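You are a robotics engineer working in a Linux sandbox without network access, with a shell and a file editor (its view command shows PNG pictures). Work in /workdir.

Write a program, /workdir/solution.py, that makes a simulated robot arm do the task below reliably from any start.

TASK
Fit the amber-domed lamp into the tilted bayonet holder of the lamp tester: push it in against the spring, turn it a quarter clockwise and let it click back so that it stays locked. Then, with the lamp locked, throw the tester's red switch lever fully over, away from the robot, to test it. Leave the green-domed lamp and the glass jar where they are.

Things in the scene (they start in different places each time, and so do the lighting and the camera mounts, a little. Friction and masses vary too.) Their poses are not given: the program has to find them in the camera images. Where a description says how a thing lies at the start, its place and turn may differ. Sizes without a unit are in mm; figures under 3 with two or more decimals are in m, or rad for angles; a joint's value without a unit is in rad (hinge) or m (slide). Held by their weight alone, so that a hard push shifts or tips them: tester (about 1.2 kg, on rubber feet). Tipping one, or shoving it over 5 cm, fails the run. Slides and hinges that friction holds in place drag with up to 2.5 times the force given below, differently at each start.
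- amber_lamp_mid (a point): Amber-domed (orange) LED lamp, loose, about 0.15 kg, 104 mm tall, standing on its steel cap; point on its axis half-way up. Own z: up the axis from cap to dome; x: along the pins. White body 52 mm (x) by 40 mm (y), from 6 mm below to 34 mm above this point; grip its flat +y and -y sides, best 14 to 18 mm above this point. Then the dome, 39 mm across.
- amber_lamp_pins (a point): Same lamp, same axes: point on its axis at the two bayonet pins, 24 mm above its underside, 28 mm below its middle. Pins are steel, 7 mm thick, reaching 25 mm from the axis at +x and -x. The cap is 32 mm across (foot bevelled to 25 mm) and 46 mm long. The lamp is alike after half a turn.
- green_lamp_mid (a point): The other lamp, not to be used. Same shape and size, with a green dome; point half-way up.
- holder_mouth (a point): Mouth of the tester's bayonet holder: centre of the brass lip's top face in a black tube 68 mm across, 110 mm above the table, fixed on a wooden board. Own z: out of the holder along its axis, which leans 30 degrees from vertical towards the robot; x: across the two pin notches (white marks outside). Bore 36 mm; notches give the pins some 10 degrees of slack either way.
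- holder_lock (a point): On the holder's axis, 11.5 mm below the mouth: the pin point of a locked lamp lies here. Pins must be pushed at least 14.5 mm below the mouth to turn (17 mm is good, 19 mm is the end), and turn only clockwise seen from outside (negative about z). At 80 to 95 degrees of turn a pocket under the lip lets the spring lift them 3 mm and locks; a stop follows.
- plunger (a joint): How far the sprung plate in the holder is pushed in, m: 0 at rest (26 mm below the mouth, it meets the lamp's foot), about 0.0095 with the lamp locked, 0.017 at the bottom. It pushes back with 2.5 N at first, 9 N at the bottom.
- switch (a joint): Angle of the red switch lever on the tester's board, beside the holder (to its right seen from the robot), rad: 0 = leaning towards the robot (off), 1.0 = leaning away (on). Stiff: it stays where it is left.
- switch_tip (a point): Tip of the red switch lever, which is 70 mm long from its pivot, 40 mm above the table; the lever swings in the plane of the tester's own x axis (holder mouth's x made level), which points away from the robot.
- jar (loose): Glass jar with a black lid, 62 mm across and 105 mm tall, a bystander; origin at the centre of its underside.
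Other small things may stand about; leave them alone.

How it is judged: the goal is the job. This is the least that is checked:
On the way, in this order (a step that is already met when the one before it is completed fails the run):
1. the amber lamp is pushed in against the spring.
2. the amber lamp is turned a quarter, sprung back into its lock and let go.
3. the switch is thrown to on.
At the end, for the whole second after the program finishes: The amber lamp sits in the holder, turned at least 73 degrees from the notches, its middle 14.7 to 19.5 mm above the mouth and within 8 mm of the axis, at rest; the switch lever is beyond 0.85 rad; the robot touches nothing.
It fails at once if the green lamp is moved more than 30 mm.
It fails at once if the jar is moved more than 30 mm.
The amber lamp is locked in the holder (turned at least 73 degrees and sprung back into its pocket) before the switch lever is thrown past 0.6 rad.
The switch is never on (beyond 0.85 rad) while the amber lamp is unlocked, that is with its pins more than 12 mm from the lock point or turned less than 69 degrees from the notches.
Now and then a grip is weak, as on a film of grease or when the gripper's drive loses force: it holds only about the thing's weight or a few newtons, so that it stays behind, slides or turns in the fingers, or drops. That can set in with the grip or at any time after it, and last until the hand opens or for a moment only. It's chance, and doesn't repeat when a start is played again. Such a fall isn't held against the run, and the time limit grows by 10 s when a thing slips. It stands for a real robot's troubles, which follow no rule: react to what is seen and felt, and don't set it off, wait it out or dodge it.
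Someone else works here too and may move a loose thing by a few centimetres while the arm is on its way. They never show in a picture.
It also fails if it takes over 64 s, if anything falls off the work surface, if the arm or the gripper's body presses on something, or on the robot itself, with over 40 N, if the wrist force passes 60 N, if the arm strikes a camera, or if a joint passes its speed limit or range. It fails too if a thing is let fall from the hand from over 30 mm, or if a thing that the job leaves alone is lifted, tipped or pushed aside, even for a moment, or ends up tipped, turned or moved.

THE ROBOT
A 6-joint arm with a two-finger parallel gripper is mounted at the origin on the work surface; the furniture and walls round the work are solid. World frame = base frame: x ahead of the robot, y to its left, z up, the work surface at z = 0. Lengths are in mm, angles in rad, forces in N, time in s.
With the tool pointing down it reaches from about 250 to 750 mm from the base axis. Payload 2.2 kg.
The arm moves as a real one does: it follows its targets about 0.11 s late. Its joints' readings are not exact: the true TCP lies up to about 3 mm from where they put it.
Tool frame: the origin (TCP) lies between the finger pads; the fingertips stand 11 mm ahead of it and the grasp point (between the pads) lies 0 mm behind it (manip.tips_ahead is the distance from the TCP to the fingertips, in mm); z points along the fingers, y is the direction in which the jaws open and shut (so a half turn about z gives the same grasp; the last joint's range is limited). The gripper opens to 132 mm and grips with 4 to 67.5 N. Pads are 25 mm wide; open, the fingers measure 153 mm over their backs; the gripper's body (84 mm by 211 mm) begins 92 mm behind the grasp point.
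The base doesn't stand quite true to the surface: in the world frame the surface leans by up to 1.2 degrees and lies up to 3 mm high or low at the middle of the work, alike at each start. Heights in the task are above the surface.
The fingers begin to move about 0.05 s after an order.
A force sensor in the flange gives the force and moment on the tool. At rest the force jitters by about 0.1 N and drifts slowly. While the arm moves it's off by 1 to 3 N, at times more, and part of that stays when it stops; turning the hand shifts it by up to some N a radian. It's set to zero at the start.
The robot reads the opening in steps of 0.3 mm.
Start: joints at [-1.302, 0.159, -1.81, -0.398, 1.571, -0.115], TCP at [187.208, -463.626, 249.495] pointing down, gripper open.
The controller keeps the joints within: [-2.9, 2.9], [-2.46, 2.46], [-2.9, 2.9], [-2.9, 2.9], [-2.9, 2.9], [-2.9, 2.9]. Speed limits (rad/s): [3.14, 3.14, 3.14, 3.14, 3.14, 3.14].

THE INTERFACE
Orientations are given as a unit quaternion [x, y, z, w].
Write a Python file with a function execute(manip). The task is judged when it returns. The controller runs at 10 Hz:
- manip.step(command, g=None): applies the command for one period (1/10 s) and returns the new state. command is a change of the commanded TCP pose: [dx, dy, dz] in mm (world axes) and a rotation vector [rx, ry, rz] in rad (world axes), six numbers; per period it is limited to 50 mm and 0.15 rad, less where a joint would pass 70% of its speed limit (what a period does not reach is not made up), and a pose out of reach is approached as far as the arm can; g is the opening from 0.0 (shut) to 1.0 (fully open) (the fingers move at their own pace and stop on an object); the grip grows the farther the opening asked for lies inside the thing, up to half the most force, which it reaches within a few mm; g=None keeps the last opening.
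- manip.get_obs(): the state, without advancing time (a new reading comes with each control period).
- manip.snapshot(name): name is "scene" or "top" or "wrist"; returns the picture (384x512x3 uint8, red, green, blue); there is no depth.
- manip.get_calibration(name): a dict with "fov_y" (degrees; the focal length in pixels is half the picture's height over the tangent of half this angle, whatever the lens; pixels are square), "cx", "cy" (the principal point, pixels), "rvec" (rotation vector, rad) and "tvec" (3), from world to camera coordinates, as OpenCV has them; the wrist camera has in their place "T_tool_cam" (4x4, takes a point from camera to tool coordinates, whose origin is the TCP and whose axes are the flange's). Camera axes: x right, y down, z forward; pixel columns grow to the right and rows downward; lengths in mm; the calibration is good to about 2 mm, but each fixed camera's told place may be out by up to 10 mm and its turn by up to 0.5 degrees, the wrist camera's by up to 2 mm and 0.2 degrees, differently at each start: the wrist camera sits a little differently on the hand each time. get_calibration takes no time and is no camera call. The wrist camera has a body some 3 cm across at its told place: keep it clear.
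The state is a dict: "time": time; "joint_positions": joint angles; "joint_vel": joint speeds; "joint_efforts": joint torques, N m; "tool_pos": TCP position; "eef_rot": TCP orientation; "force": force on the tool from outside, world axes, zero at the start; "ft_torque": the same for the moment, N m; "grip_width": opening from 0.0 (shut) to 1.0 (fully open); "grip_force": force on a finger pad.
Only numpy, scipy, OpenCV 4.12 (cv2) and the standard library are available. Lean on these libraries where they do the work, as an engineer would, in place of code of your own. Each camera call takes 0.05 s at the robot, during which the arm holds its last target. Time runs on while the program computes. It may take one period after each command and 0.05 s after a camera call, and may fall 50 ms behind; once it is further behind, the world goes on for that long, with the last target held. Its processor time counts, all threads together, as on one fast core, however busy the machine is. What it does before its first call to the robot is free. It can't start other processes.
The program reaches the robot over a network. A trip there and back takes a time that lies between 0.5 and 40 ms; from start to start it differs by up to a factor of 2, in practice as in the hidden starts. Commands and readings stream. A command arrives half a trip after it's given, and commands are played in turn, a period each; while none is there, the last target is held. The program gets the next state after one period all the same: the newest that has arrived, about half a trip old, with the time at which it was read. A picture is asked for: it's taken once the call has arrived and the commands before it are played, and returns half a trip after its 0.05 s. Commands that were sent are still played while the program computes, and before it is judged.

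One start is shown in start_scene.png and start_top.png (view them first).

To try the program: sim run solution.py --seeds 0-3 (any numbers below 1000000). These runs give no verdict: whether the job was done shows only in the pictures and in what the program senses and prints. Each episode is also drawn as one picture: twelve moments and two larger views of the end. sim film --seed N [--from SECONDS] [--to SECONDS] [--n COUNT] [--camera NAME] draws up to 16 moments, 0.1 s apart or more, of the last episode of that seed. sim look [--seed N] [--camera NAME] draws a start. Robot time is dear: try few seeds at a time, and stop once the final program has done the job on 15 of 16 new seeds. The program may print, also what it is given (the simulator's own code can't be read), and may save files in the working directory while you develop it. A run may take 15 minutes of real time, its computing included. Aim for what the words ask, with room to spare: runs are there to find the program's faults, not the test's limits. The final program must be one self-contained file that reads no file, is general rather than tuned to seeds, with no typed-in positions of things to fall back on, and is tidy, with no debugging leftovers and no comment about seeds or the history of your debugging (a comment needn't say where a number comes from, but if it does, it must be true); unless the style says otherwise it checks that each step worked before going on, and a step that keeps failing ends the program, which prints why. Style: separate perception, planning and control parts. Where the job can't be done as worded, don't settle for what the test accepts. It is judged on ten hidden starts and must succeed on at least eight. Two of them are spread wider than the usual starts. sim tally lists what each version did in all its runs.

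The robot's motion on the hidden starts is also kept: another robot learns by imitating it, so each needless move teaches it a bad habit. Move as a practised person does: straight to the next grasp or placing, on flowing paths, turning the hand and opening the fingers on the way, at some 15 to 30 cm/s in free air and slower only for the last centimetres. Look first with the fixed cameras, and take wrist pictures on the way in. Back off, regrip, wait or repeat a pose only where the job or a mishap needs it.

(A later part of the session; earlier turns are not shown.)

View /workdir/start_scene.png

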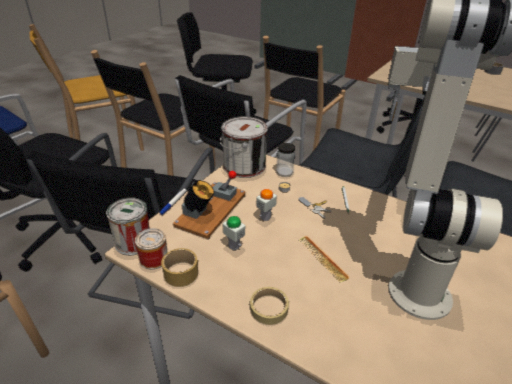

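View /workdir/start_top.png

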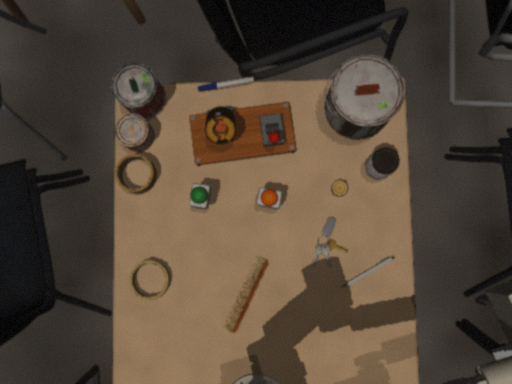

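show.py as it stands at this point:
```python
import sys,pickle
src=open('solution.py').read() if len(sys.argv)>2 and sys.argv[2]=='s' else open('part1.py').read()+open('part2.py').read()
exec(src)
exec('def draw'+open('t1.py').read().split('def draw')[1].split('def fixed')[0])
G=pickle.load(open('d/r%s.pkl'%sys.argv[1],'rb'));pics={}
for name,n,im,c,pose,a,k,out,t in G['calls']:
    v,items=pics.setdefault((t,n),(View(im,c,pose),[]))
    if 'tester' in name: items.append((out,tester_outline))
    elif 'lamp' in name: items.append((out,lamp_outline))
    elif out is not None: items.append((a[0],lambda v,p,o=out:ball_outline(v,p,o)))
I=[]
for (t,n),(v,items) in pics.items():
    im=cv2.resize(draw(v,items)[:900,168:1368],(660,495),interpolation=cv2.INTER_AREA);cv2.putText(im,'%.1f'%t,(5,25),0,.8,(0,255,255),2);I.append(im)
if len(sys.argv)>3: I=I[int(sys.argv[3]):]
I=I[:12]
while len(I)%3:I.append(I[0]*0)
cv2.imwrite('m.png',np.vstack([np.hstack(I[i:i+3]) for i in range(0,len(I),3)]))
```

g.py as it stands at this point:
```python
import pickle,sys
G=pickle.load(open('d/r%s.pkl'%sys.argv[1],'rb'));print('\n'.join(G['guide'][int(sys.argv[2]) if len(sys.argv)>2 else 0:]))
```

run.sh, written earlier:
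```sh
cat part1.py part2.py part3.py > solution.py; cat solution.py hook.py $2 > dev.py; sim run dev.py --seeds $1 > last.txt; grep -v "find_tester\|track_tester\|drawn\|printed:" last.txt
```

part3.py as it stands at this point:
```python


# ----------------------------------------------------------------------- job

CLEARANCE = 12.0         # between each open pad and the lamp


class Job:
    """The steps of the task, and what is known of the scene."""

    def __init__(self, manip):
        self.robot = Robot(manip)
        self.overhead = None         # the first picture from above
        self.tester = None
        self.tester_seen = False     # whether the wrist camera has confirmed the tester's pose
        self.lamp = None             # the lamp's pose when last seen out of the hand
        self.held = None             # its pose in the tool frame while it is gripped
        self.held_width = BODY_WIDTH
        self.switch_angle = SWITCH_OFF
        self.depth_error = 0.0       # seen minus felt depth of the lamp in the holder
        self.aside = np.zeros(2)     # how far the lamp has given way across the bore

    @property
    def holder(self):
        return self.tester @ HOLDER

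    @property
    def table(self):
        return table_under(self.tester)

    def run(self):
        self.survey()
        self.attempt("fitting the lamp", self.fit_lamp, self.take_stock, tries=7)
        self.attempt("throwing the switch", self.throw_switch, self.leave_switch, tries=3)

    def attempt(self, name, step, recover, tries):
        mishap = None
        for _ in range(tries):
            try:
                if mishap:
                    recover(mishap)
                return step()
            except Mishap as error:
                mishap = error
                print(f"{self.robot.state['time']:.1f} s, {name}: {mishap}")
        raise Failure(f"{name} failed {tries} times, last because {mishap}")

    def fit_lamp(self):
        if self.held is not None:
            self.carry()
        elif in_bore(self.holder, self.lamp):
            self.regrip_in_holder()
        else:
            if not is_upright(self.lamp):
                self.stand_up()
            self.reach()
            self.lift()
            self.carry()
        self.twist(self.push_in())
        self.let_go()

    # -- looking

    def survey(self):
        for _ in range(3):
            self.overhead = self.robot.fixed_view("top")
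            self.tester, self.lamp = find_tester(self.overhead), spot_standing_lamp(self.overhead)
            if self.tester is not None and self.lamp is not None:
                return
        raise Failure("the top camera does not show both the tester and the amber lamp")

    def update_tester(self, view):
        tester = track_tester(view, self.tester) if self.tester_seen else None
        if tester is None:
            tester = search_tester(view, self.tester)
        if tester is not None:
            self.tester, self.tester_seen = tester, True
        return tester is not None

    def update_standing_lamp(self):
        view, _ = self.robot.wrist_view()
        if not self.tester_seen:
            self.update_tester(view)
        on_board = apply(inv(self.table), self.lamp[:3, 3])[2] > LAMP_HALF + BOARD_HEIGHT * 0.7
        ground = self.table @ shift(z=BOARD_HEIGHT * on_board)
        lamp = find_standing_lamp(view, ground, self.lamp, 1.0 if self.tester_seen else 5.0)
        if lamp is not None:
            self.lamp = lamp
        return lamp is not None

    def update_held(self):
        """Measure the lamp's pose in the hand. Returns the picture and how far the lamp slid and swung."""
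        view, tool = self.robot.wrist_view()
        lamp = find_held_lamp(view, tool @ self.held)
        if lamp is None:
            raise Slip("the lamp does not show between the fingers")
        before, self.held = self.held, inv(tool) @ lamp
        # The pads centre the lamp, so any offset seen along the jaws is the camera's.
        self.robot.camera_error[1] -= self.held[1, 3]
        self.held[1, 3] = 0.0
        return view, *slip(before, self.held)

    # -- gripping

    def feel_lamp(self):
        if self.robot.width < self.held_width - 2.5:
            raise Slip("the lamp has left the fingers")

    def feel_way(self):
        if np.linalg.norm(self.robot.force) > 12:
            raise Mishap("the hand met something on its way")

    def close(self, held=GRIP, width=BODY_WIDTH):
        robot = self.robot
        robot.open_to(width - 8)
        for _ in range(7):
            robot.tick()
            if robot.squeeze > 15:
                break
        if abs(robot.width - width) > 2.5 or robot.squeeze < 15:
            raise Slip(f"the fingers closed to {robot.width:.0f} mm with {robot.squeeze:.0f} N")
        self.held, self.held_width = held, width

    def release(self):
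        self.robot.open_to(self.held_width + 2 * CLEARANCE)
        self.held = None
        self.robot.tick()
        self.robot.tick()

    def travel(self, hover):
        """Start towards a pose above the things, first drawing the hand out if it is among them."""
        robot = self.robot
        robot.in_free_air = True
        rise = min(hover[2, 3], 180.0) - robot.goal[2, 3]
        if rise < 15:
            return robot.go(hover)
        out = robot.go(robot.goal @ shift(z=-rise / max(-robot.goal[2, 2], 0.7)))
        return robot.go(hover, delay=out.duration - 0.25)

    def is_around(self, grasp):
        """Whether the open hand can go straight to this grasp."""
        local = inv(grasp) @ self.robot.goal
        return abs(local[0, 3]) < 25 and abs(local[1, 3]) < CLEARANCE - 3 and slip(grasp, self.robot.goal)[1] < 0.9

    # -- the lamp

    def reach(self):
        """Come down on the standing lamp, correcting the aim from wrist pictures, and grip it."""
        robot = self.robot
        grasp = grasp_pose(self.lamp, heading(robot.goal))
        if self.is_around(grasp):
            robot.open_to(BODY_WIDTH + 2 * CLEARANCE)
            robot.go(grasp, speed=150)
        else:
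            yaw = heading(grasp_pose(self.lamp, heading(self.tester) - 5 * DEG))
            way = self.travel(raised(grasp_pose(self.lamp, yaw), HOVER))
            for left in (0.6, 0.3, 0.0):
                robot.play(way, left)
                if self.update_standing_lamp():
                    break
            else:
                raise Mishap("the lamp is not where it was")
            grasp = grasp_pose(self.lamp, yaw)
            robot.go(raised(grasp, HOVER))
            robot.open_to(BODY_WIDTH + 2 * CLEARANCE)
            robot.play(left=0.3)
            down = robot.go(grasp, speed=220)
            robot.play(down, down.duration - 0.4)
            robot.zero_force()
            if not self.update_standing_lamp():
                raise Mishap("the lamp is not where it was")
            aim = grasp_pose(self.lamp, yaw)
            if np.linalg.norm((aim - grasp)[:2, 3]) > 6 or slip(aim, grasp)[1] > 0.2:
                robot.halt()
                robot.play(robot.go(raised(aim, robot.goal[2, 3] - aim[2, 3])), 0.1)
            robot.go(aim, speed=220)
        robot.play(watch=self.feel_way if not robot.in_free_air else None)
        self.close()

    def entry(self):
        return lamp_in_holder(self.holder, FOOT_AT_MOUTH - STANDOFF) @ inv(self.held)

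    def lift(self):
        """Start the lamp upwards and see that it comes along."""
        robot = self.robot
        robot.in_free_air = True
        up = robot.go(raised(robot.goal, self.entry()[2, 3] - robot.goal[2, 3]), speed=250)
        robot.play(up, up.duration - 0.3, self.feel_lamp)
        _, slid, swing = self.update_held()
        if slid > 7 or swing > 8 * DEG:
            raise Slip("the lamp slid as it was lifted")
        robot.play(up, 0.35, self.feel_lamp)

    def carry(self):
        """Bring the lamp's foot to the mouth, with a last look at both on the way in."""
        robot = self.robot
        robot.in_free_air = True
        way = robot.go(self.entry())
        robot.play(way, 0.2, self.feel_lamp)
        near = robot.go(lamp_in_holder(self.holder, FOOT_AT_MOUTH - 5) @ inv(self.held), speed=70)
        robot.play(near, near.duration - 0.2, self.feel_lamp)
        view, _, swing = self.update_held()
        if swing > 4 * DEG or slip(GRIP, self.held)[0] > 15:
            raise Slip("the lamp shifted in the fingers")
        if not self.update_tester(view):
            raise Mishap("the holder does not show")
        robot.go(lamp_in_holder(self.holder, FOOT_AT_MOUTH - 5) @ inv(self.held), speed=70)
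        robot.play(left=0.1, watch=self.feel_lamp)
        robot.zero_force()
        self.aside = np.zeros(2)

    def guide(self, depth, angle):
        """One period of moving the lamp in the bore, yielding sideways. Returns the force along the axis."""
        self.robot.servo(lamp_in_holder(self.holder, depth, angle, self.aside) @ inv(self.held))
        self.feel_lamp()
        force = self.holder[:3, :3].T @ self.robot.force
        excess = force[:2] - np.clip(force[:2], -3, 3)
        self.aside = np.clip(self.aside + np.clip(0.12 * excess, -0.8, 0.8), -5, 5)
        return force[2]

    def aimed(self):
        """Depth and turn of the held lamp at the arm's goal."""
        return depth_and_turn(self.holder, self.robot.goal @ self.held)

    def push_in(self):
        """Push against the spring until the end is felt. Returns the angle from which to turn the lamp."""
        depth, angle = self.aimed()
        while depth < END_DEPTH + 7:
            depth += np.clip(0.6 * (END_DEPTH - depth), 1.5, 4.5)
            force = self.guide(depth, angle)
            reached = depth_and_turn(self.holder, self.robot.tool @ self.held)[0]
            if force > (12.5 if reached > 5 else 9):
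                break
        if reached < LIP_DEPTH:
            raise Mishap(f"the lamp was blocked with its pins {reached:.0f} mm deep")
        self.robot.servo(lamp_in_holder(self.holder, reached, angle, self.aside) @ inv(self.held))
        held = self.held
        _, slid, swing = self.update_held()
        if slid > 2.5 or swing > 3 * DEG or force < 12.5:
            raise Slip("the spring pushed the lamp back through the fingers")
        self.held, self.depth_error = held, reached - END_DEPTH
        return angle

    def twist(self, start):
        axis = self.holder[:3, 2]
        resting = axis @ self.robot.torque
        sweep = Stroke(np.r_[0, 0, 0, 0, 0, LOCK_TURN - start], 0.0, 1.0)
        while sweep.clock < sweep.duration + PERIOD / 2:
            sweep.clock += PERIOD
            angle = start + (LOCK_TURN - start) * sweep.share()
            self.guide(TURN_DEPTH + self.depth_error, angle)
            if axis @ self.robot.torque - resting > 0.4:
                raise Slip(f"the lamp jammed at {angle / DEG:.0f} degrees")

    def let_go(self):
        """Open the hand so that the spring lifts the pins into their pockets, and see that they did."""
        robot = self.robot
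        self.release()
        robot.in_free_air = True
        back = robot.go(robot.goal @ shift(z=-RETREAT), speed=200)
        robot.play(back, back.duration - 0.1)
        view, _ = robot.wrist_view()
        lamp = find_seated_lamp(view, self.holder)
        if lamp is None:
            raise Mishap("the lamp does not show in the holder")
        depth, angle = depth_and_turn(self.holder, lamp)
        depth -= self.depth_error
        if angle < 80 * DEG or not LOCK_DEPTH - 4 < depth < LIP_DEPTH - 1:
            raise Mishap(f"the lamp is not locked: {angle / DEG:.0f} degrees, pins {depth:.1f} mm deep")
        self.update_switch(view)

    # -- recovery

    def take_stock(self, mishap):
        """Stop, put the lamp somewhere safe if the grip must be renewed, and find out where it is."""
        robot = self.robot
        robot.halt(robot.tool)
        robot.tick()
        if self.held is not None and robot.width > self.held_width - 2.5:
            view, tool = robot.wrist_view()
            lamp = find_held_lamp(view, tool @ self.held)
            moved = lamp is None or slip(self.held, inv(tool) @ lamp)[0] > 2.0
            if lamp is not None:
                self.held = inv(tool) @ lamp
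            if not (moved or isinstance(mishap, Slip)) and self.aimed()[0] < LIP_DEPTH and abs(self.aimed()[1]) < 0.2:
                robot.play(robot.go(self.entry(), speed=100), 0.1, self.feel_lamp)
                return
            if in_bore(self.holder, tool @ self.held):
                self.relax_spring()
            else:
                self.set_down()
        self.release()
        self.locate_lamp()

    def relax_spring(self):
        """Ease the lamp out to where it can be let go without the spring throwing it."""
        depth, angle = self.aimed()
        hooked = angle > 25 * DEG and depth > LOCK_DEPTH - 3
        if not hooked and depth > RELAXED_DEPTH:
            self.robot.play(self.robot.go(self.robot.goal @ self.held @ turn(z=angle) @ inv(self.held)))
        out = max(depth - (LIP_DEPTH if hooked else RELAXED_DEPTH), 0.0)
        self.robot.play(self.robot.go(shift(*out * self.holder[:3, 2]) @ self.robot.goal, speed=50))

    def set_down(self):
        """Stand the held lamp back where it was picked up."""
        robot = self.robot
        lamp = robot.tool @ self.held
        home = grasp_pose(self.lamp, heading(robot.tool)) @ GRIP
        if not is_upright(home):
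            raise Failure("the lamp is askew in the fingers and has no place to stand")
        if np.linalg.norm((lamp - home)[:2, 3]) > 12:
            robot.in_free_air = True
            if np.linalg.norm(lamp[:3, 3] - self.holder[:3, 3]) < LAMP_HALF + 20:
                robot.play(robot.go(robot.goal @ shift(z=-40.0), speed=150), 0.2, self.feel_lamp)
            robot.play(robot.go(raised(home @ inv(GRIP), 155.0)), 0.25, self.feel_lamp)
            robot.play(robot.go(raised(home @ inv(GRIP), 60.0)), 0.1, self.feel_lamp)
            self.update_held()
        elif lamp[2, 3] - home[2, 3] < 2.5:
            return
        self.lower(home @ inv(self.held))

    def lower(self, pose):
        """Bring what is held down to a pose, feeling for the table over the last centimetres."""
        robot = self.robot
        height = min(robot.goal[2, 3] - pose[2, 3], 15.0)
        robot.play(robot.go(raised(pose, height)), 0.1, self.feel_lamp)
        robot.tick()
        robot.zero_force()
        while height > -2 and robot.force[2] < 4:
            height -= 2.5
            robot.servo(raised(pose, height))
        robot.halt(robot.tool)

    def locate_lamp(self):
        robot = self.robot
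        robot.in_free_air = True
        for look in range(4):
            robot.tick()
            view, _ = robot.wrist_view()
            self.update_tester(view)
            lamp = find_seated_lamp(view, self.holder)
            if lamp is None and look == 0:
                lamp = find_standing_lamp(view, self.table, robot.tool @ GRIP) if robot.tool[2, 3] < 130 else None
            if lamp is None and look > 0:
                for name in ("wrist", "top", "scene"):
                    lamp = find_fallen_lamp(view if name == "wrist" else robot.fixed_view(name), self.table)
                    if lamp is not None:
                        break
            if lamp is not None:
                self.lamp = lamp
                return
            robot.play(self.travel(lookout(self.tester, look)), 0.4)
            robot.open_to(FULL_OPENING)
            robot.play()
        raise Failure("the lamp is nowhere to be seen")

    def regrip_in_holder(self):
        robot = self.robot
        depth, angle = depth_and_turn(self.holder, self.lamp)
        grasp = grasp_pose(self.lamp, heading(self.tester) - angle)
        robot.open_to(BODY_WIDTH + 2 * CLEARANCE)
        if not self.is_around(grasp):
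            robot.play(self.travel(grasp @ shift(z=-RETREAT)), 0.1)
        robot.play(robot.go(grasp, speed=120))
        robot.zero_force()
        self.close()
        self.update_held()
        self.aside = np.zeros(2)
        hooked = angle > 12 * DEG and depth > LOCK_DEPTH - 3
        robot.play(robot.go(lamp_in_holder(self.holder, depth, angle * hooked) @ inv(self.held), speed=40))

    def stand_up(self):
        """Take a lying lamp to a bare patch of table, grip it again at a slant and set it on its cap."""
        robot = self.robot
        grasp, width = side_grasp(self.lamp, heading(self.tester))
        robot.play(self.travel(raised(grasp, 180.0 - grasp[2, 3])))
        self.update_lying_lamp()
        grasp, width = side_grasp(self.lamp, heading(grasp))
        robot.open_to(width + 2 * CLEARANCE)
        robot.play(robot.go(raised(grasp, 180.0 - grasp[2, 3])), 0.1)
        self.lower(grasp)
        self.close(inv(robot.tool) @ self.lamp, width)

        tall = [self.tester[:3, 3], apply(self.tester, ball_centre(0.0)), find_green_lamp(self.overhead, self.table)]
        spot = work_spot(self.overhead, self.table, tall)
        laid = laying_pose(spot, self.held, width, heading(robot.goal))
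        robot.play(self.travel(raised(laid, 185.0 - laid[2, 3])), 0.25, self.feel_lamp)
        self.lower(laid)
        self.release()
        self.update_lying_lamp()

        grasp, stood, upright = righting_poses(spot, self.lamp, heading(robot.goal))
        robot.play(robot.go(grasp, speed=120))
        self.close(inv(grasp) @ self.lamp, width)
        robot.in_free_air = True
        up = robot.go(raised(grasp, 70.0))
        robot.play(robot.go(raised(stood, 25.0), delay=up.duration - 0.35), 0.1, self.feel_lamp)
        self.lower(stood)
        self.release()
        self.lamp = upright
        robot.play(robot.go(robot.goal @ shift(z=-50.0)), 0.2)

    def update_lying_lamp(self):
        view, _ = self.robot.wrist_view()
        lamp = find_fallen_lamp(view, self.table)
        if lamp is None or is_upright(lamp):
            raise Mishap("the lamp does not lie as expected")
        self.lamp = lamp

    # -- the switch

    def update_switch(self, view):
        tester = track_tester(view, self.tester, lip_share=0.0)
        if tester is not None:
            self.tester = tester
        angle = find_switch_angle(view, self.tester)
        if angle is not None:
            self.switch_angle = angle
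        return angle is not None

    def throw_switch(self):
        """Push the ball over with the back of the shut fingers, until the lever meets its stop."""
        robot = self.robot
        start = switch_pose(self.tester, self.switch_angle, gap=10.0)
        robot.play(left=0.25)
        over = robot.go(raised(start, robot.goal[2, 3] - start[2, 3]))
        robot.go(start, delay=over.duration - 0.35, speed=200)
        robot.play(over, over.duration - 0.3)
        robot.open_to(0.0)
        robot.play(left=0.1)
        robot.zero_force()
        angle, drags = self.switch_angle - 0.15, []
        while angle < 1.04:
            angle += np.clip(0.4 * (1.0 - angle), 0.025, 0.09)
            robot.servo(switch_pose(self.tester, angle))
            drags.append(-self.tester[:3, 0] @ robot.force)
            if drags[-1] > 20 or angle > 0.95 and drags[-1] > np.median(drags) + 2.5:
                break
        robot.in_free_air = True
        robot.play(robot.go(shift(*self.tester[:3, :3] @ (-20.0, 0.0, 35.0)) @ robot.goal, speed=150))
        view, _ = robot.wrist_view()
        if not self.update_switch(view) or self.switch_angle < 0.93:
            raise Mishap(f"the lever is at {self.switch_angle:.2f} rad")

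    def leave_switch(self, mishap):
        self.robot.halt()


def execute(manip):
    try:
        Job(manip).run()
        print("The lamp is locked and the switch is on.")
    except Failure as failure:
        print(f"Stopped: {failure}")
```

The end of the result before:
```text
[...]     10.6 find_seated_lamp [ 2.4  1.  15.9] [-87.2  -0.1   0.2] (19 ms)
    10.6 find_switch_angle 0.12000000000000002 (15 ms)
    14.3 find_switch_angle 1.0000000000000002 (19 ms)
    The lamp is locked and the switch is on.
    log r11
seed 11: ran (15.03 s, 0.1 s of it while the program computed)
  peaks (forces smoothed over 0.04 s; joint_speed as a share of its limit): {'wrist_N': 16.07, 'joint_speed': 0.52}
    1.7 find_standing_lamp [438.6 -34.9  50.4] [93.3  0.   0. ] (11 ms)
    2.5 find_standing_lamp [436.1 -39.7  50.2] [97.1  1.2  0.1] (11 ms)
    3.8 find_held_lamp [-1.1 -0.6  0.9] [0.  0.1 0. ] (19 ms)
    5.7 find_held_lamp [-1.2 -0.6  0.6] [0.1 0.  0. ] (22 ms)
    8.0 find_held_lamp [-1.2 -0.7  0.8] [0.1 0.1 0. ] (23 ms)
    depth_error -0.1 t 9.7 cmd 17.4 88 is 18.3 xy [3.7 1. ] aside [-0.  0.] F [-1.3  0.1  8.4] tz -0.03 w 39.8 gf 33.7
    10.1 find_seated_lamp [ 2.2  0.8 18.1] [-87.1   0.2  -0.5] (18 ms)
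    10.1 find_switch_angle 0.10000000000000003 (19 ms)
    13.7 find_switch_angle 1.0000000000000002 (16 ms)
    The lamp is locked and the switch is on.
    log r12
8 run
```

```bash
cd /workdir; python3 - <<'E'
s=open('part3.py').read()
a="""        held = self.held
        _, slid, swing = self.update_held()
"""
assert a in s
s=s.replace(a,"""        tool = self.robot.tool
        _, slid, swing = self.update_held()
""").replace("self.held, self.depth_error = held, reached - END_DEPTH","self.depth_error = depth_and_turn(self.holder, tool @ self.held)[0] - END_DEPTH")
open('part3.py','w').write(s)
E
cat > mk.sh <<'E'
# phase, delay after phase start, width
cat > tamper.py <<X
_T={'t0':None,'done':False}
_f=getattr(Job,'$1')
def _ph(s,*a):
    if _T['t0'] is None: _T['t0']=s.robot.state['time']+$2
    return _f(s,*a)
setattr(Job,'$1',_ph)
def _tamper(o,g):
    if _T['t0'] is None or _T['done'] or o['time']<_T['t0']: return g
    if g*132>45: _T['done']=True; return g
    return $3/132
X
E
bash mk.sh lift 0 40.5; bash run.sh 12-12 tamper.py; bash mk.sh push_in 0.5 40.0;  bash run.sh 13-13 tamper.py; bash mk.sh carry 0.3 46;  bash run.sh 14-14 tamper.py
```

```text
seed 12: ran (18.01 s)
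  peaks (forces smoothed over 0.04 s; joint_speed as a share of its limit): {'wrist_N': 16.33, 'joint_speed': 0.57}
    2.4 find_standing_lamp [383.6 174.9  51.2] [68.1  0.9 -0.4] (15 ms)
    3.1 find_standing_lamp [383.1 175.   51.2] [67.5  0.9 -0.4] (11 ms)
    4.4 find_held_lamp [ 2.4  0.4 -8.8] [-0.1 -0.3 -0. ] (19 ms)
    4.4 s, fitting the lamp: the lamp slid as it was lifted
    4.6 find_held_lamp None (19 ms)
    5.6 find_seated_lamp None (3 ms)
    5.6 find_standing_lamp [382.2 173.9  51.2] [67.6  0.9 -0.4] (11 ms)
    6.6 find_held_lamp [ 0.1  0.3 -1.9] [-0.1  0.1 -0. ] (18 ms)
    8.6 find_held_lamp [-0.   0.4 -1.9] [-0.2  0.4 -0. ] (19 ms)
    10.9 find_held_lamp [-0.3  0.3 -2.4] [-0.2  0.5 -0. ] (18 ms)
    depth_error 2.2 t 12.6 cmd 19.7 88 is 21.0 xy [ 1.3 -2.3] aside [0. 0.] F [-0.1  3.   9.1] tz 0.06 w 39.8 gf 33.8
    13.0 find_seated_lamp [-0.3 -2.4 15.7] [-87.3  -0.1   0.1] (15 ms)
    13.0 find_switch_angle 0.16000000000000006 (15 ms)
    16.7 find_switch_angle 1.02 (15 ms)
    The lamp is locked and the switch is on.
    log r15
1 run
seed 13: ran (20.04 s)
  peaks (forces smoothed over 0.04 s; joint_speed as a share of its limit): {'wrist_N': 21.1, 'joint_speed': 0.52}; upsets: ['amber_lamp was moved 32 mm at 2.1 s']
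    2.4 find_standing_lamp [372.6 143.   50.4] [44.3  0.   0. ] (11 ms)
    3.1 find_standing_lamp [372.7 143.4  50.2] [44.1  0.   0. ] (11 ms)
    4.4 find_held_lamp [-0.3 -1.  -1. ] [-0.1  0.3 -0. ] (19 ms)
    6.1 find_held_lamp [-0.4 -1.  -1. ] [-0.1  0.5 -0. ] (19 ms)
    8.7 find_held_lamp [-3.7 -1.  18.9] [-0.1  0.5 -0. ] (19 ms)
    8.7 s, fitting the lamp: the spring pushed the lamp back through the fingers
    8.9 find_held_lamp [-3.7 -1.  19. ] [-0.2  0.5 -0. ] (22 ms)
    9.8 find_seated_lamp [-11.7   0.1  27.9] [  1.4 -13.7  -1. ] (19 ms)
    10.8 find_held_lamp [-3.5 -1.7 -2. ] [-0.  -4.4  0. ] (19 ms)
    12.8 find_held_lamp [-3.8 -1.1 -2.6] [-0.  -4.4  0. ] (22 ms)
    depth_error 0.7 t 14.4 cmd 18.2 88 is 16.8 xy [0.6 1.5] aside [-0.5 -1.2] F [-2.5 -0.7  5.2] tz 0.20 w 39.8 gf 33.5
    14.8 find_seated_lamp [-0.1  0.6 16.3] [-87.8  -0.3   0.4] (15 ms)
    14.8 find_switch_angle 0.020000000000000018 (15 ms)
    18.7 find_switch_angle 1.02 (15 ms)
    The lamp is locked and the switch is on.
    log r16
1 run
seed 14: ran (38.26 s, 0.99 s of it while the program computed)
  peaks (forces smoothed over 0.04 s; joint_speed as a share of its limit): {'wrist_N': 25.32, 'joint_speed': 0.55}
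    1.9 find_standing_lamp [537.6 -57.9  54.6] [172.   0.   0.] (15 ms)
    2.6 find_standing_lamp [537.1 -59.   54.7] [171.6   0.3   1.1] (15 ms)
    3.9 find_held_lamp [-0.2 -0.3 -0.9] [-0.   0.1  0. ] (18 ms)
    5.4 find_held_lamp None (0 ms)
    5.4 s, fitting the lamp: the lamp does not show between the fingers
    5.6 find_held_lamp None (2 ms)
    7.1 find_held_lamp None (0 ms)
    7.1 s, fitting the lamp: the lamp does not show between the fingers
    7.2 find_held_lamp None (3 ms)
    8.8 find_seated_lamp None (4 ms)
    8.8 find_standing_lamp None (3 ms)
    10.4 find_seated_lamp None (0 ms)
    10.4 find_fallen_lamp [518.6  46.2  25.9] [101.2  88.7   4.3] (371 ms)
    12.5 find_fallen_lamp [517.7  46.6  40. ] [-90.7  87.8 173.1] (386 ms)
    17.9 find_fallen_lamp [ 427.1 -104.    29.6] [ 60.8  89.1 -17.4] (129 ms)
    24.9 find_standing_lamp [425.5 -90.5  56. ] [78.   1.1 -0.4] (11 ms)
    25.6 find_standing_lamp [425.7 -90.4  55.9] [78.2  1.1 -0.4] (11 ms)
    26.9 find_held_lamp [ 1.4 -0.3 -3.2] [0.1 0.2 0. ] (23 ms)
    28.8 find_held_lamp [ 1.3 -0.4 -3.4] [0.1 0.2 0. ] (19 ms)
    31.2 find_held_lamp [ 1.  -0.4 -3.5] [0.2 0.6 0. ] (19 ms)
    depth_error 1.7 t 32.9 cmd 19.2 88 is 20.6 xy [ 0.3 -0.4] aside [0. 0.] F [ 0.  -0.   9.8] tz -0.00 w 39.8 gf 33.7
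    33.3 find_seated_lamp [-0.8 -0.5 15.9] [-87.   -0.5   0. ] (17 ms)
    33.3 find_switch_angle 0.12000000000000002 (15 ms)
    36.9 find_switch_angle 1.02 (15 ms)
    The lamp is locked and the switch is on.
    log r17
1 run
```

```bash
cd /workdir; sim film --seed 14 --from 10 --to 25 --n 16; python3 show.py 17 s 5; cp m.png m2.png; python3 show.py 16 s 4; python3 g.py 16 | tail -42
```

View /workdir/m2.png

View /workdir/m.png

```text
picture: /workdir/pics/part_1_14.png
t 6.9 cmd -24.5 0 is -29.2 xy [-2.2 -0.8] aside [0. 0.] F [-0.5 -0.   0.7] tz 0.10 w 39.8 gf 33.7
t 7.0 cmd -20.0 0 is -26.3 xy [-1.4 -0.9] aside [0. 0.] F [ 1.1 -0.4  0.4] tz 0.11 w 39.8 gf 33.7
t 7.1 cmd -15.5 0 is -22.2 xy [-0.3 -1. ] aside [0. 0.] F [0.1 0.1 0.3] tz 0.10 w 39.8 gf 33.7
t 7.2 cmd -11.0 0 is -17.6 xy [ 0.1 -1.1] aside [0. 0.] F [0.  0.7 0.5] tz 0.11 w 39.8 gf 33.7
t 7.3 cmd -6.5 0 is -13.2 xy [ 0.3 -0.9] aside [0. 0.] F [-0.3 -0.1  0.5] tz 0.09 w 39.8 gf 33.7
t 7.4 cmd -2.0 0 is -8.7 xy [ 0.4 -0.7] aside [0. 0.] F [ 0.  -0.1  0.9] tz 0.09 w 39.8 gf 33.7
t 7.5 cmd 2.5 0 is -4.3 xy [ 0.7 -0.5] aside [0. 0.] F [0.3 0.4 0.3] tz 0.10 w 40.1 gf 3.0
t 7.6 cmd 7.0 0 is -0.1 xy [ 1.1 -0.3] aside [0. 0.] F [-0.  -0.1  3.6] tz 0.10 w 40.1 gf 0.7
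t 7.7 cmd 11.5 0 is 4.1 xy [ 1.5 -0.1] aside [0. 0.] F [1.6 1.5 3.3] tz 0.09 w 40.1 gf 0.5
t 7.8 cmd 16.0 0 is 8.7 xy [ 1.3 -0.1] aside [0. 0.] F [1.5 2.5 3.4] tz 0.05 w 40.1 gf 0.6
t 7.9 cmd 17.8 0 is 13.2 xy [ 1.1 -0.1] aside [0. 0.] F [2.  1.4 3.2] tz 0.08 w 40.1 gf 0.8
t 8.0 cmd 19.3 0 is 16.3 xy [ 0.7 -0.1] aside [0. 0.] F [1.5 1.7 3.3] tz 0.06 w 40.1 gf 0.8
t 8.1 cmd 20.8 0 is 18.0 xy [ 0.7 -0.2] aside [0. 0.] F [0.8 1.4 4.2] tz 0.09 w 40.1 gf 0.8
t 8.2 cmd 22.3 0 is 19.4 xy [ 0.8 -0.3] aside [0. 0.] F [1.  1.8 3.8] tz 0.08 w 40.1 gf 0.8
t 8.3 cmd 23.8 0 is 20.9 xy [ 0.7 -0.4] aside [0. 0.] F [1.7 2.3 3.7] tz 0.06 w 40.1 gf 0.8
t 8.4 cmd 25.3 0 is 22.5 xy [ 0.7 -0.3] aside [0. 0.] F [1.7 2.2 3.4] tz 0.07 w 40.1 gf 0.8
t 8.5 cmd 26.8 0 is 24.0 xy [ 0.7 -0.4] aside [0. 0.] F [1.4 2.4 3.6] tz 0.07 w 40.1 gf 0.9
t 11.9 cmd 4.6 0 is 2.1 xy [-3.8  0.1] aside [ 0.  -0.2] F [ 3.  -5.   1.4] tz 0.19 w 40.1 gf 33.1
t 12.0 cmd 9.1 0 is 2.5 xy [-2.9  0.3] aside [ 0.  -0.6] F [ 0.2 -5.8  2.1] tz 0.22 w 40.1 gf 33.1
t 12.1 cmd 13.6 0 is 6.2 xy [-2.8  0.3] aside [ 0.  -0.8] F [-0.2 -5.1  3.1] tz 0.18 w 40.1 gf 33.1
t 12.2 cmd 16.8 0 is 10.8 xy [-2.4  0.1] aside [ 0.  -0.9] F [-0.1 -3.6  5.5] tz 0.17 w 40.1 gf 33.1
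t 12.3 cmd 18.3 0 is 14.5 xy [-2.3  0. ] aside [ 0. -1.] F [-1.  -3.7  6.5] tz 0.15 w 40.1 gf 33.1
t 12.4 cmd 19.8 0 is 16.7 xy [-2.2  0. ] aside [ 0. -1.] F [-1.  -2.9  7.7] tz 0.15 w 40.1 gf 33.1
t 12.5 cmd 21.3 0 is 18.2 xy [-2.1  0. ] aside [ 0. -1.] F [-1.5 -2.8  8.8] tz 0.14 w 40.1 gf 33.1
t 12.6 cmd 22.8 0 is 18.8 xy [-1.   0.6] aside [-0. -1.] F [-3.3 -3.  17.5] tz 0.15 w 39.8 gf 33.3
t 12.8 cmd 18.2 1 is 19.8 xy [-0.2  1.2] aside [-0. -1.] F [-1.8 -1.8 16.1] tz 0.12 w 39.8 gf 33.5
t 12.9 cmd 18.2 4 is 19.6 xy [-0.5  1.2] aside [-0. -1.] F [-0.5 -1.9  9. ] tz 0.17 w 39.8 gf 33.5
t 13.1 cmd 18.2 8 is 19.5 xy [-0.4  1.2] aside [-0.  -1.1] F [-0.7 -3.5  8.1] tz 0.18 w 39.8 gf 33.5
t 13.2 cmd 18.2 15 is 19.6 xy [-0.2  1.2] aside [-0.  -1.1] F [-2.1 -3.7 10.4] tz 0.21 w 39.8 gf 33.5
t 13.2 cmd 18.2 22 is 19.6 xy [-0.2  1.3] aside [-0.  -1.1] F [-1.  -2.8 11.4] tz 0.19 w 39.8 gf 33.5
t 13.3 cmd 18.2 30 is 19.5 xy [-0.4  1.4] aside [-0.  -1.1] F [-1.3 -1.9  7.6] tz 0.16 w 39.8 gf 33.5
t 13.4 cmd 18.2 37 is 18.9 xy [-0.1  1.3] aside [-0.  -1.1] F [-2.4 -3.   6.2] tz 0.18 w 39.8 gf 33.5
t 13.6 cmd 18.2 45 is 18.1 xy [0.2 1.2] aside [-0.  -1.2] F [-3.  -3.2  6.3] tz 0.20 w 39.8 gf 33.5
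t 13.7 cmd 18.2 52 is 17.2 xy [0.6 1.1] aside [-0.2 -1.2] F [-4.6 -2.9  5.1] tz 0.24 w 39.8 gf 33.5
t 13.8 cmd 18.2 60 is 17.0 xy [0.6 1. ] aside [-0.2 -1.2] F [-3.  -1.4  5.8] tz 0.24 w 39.8 gf 33.5
t 13.8 cmd 18.2 67 is 16.9 xy [0.5 1.1] aside [-0.2 -1.2] F [-2.3 -2.   5.1] tz 0.24 w 39.8 gf 33.5
t 13.9 cmd 18.2 74 is 16.9 xy [0.6 1.2] aside [-0.3 -1.2] F [-4.  -2.   5.7] tz 0.23 w 39.8 gf 33.5
t 14.1 cmd 18.2 81 is 16.9 xy [0.5 1.3] aside [-0.4 -1.2] F [-3.4 -1.3  7.7] tz 0.22 w 39.8 gf 33.5
t 14.2 cmd 18.2 85 is 16.9 xy [0.5 1.4] aside [-0.5 -1.2] F [-3.7 -1.   5.5] tz 0.20 w 39.8 gf 33.5
t 14.2 cmd 18.2 87 is 16.8 xy [0.5 1.5] aside [-0.5 -1.2] F [-3.2 -1.4  4.9] tz 0.21 w 39.8 gf 33.5
t 14.3 cmd 18.2 88 is 16.8 xy [0.5 1.5] aside [-0.5 -1.2] F [-2.6 -0.6  5.4] tz 0.21 w 39.8 gf 33.5
t 14.4 cmd 18.2 88 is 16.8 xy [0.6 1.5] aside [-0.5 -1.2] F [-2.5 -0.7  5.2] tz 0.20 w 39.8 gf 33.5
```

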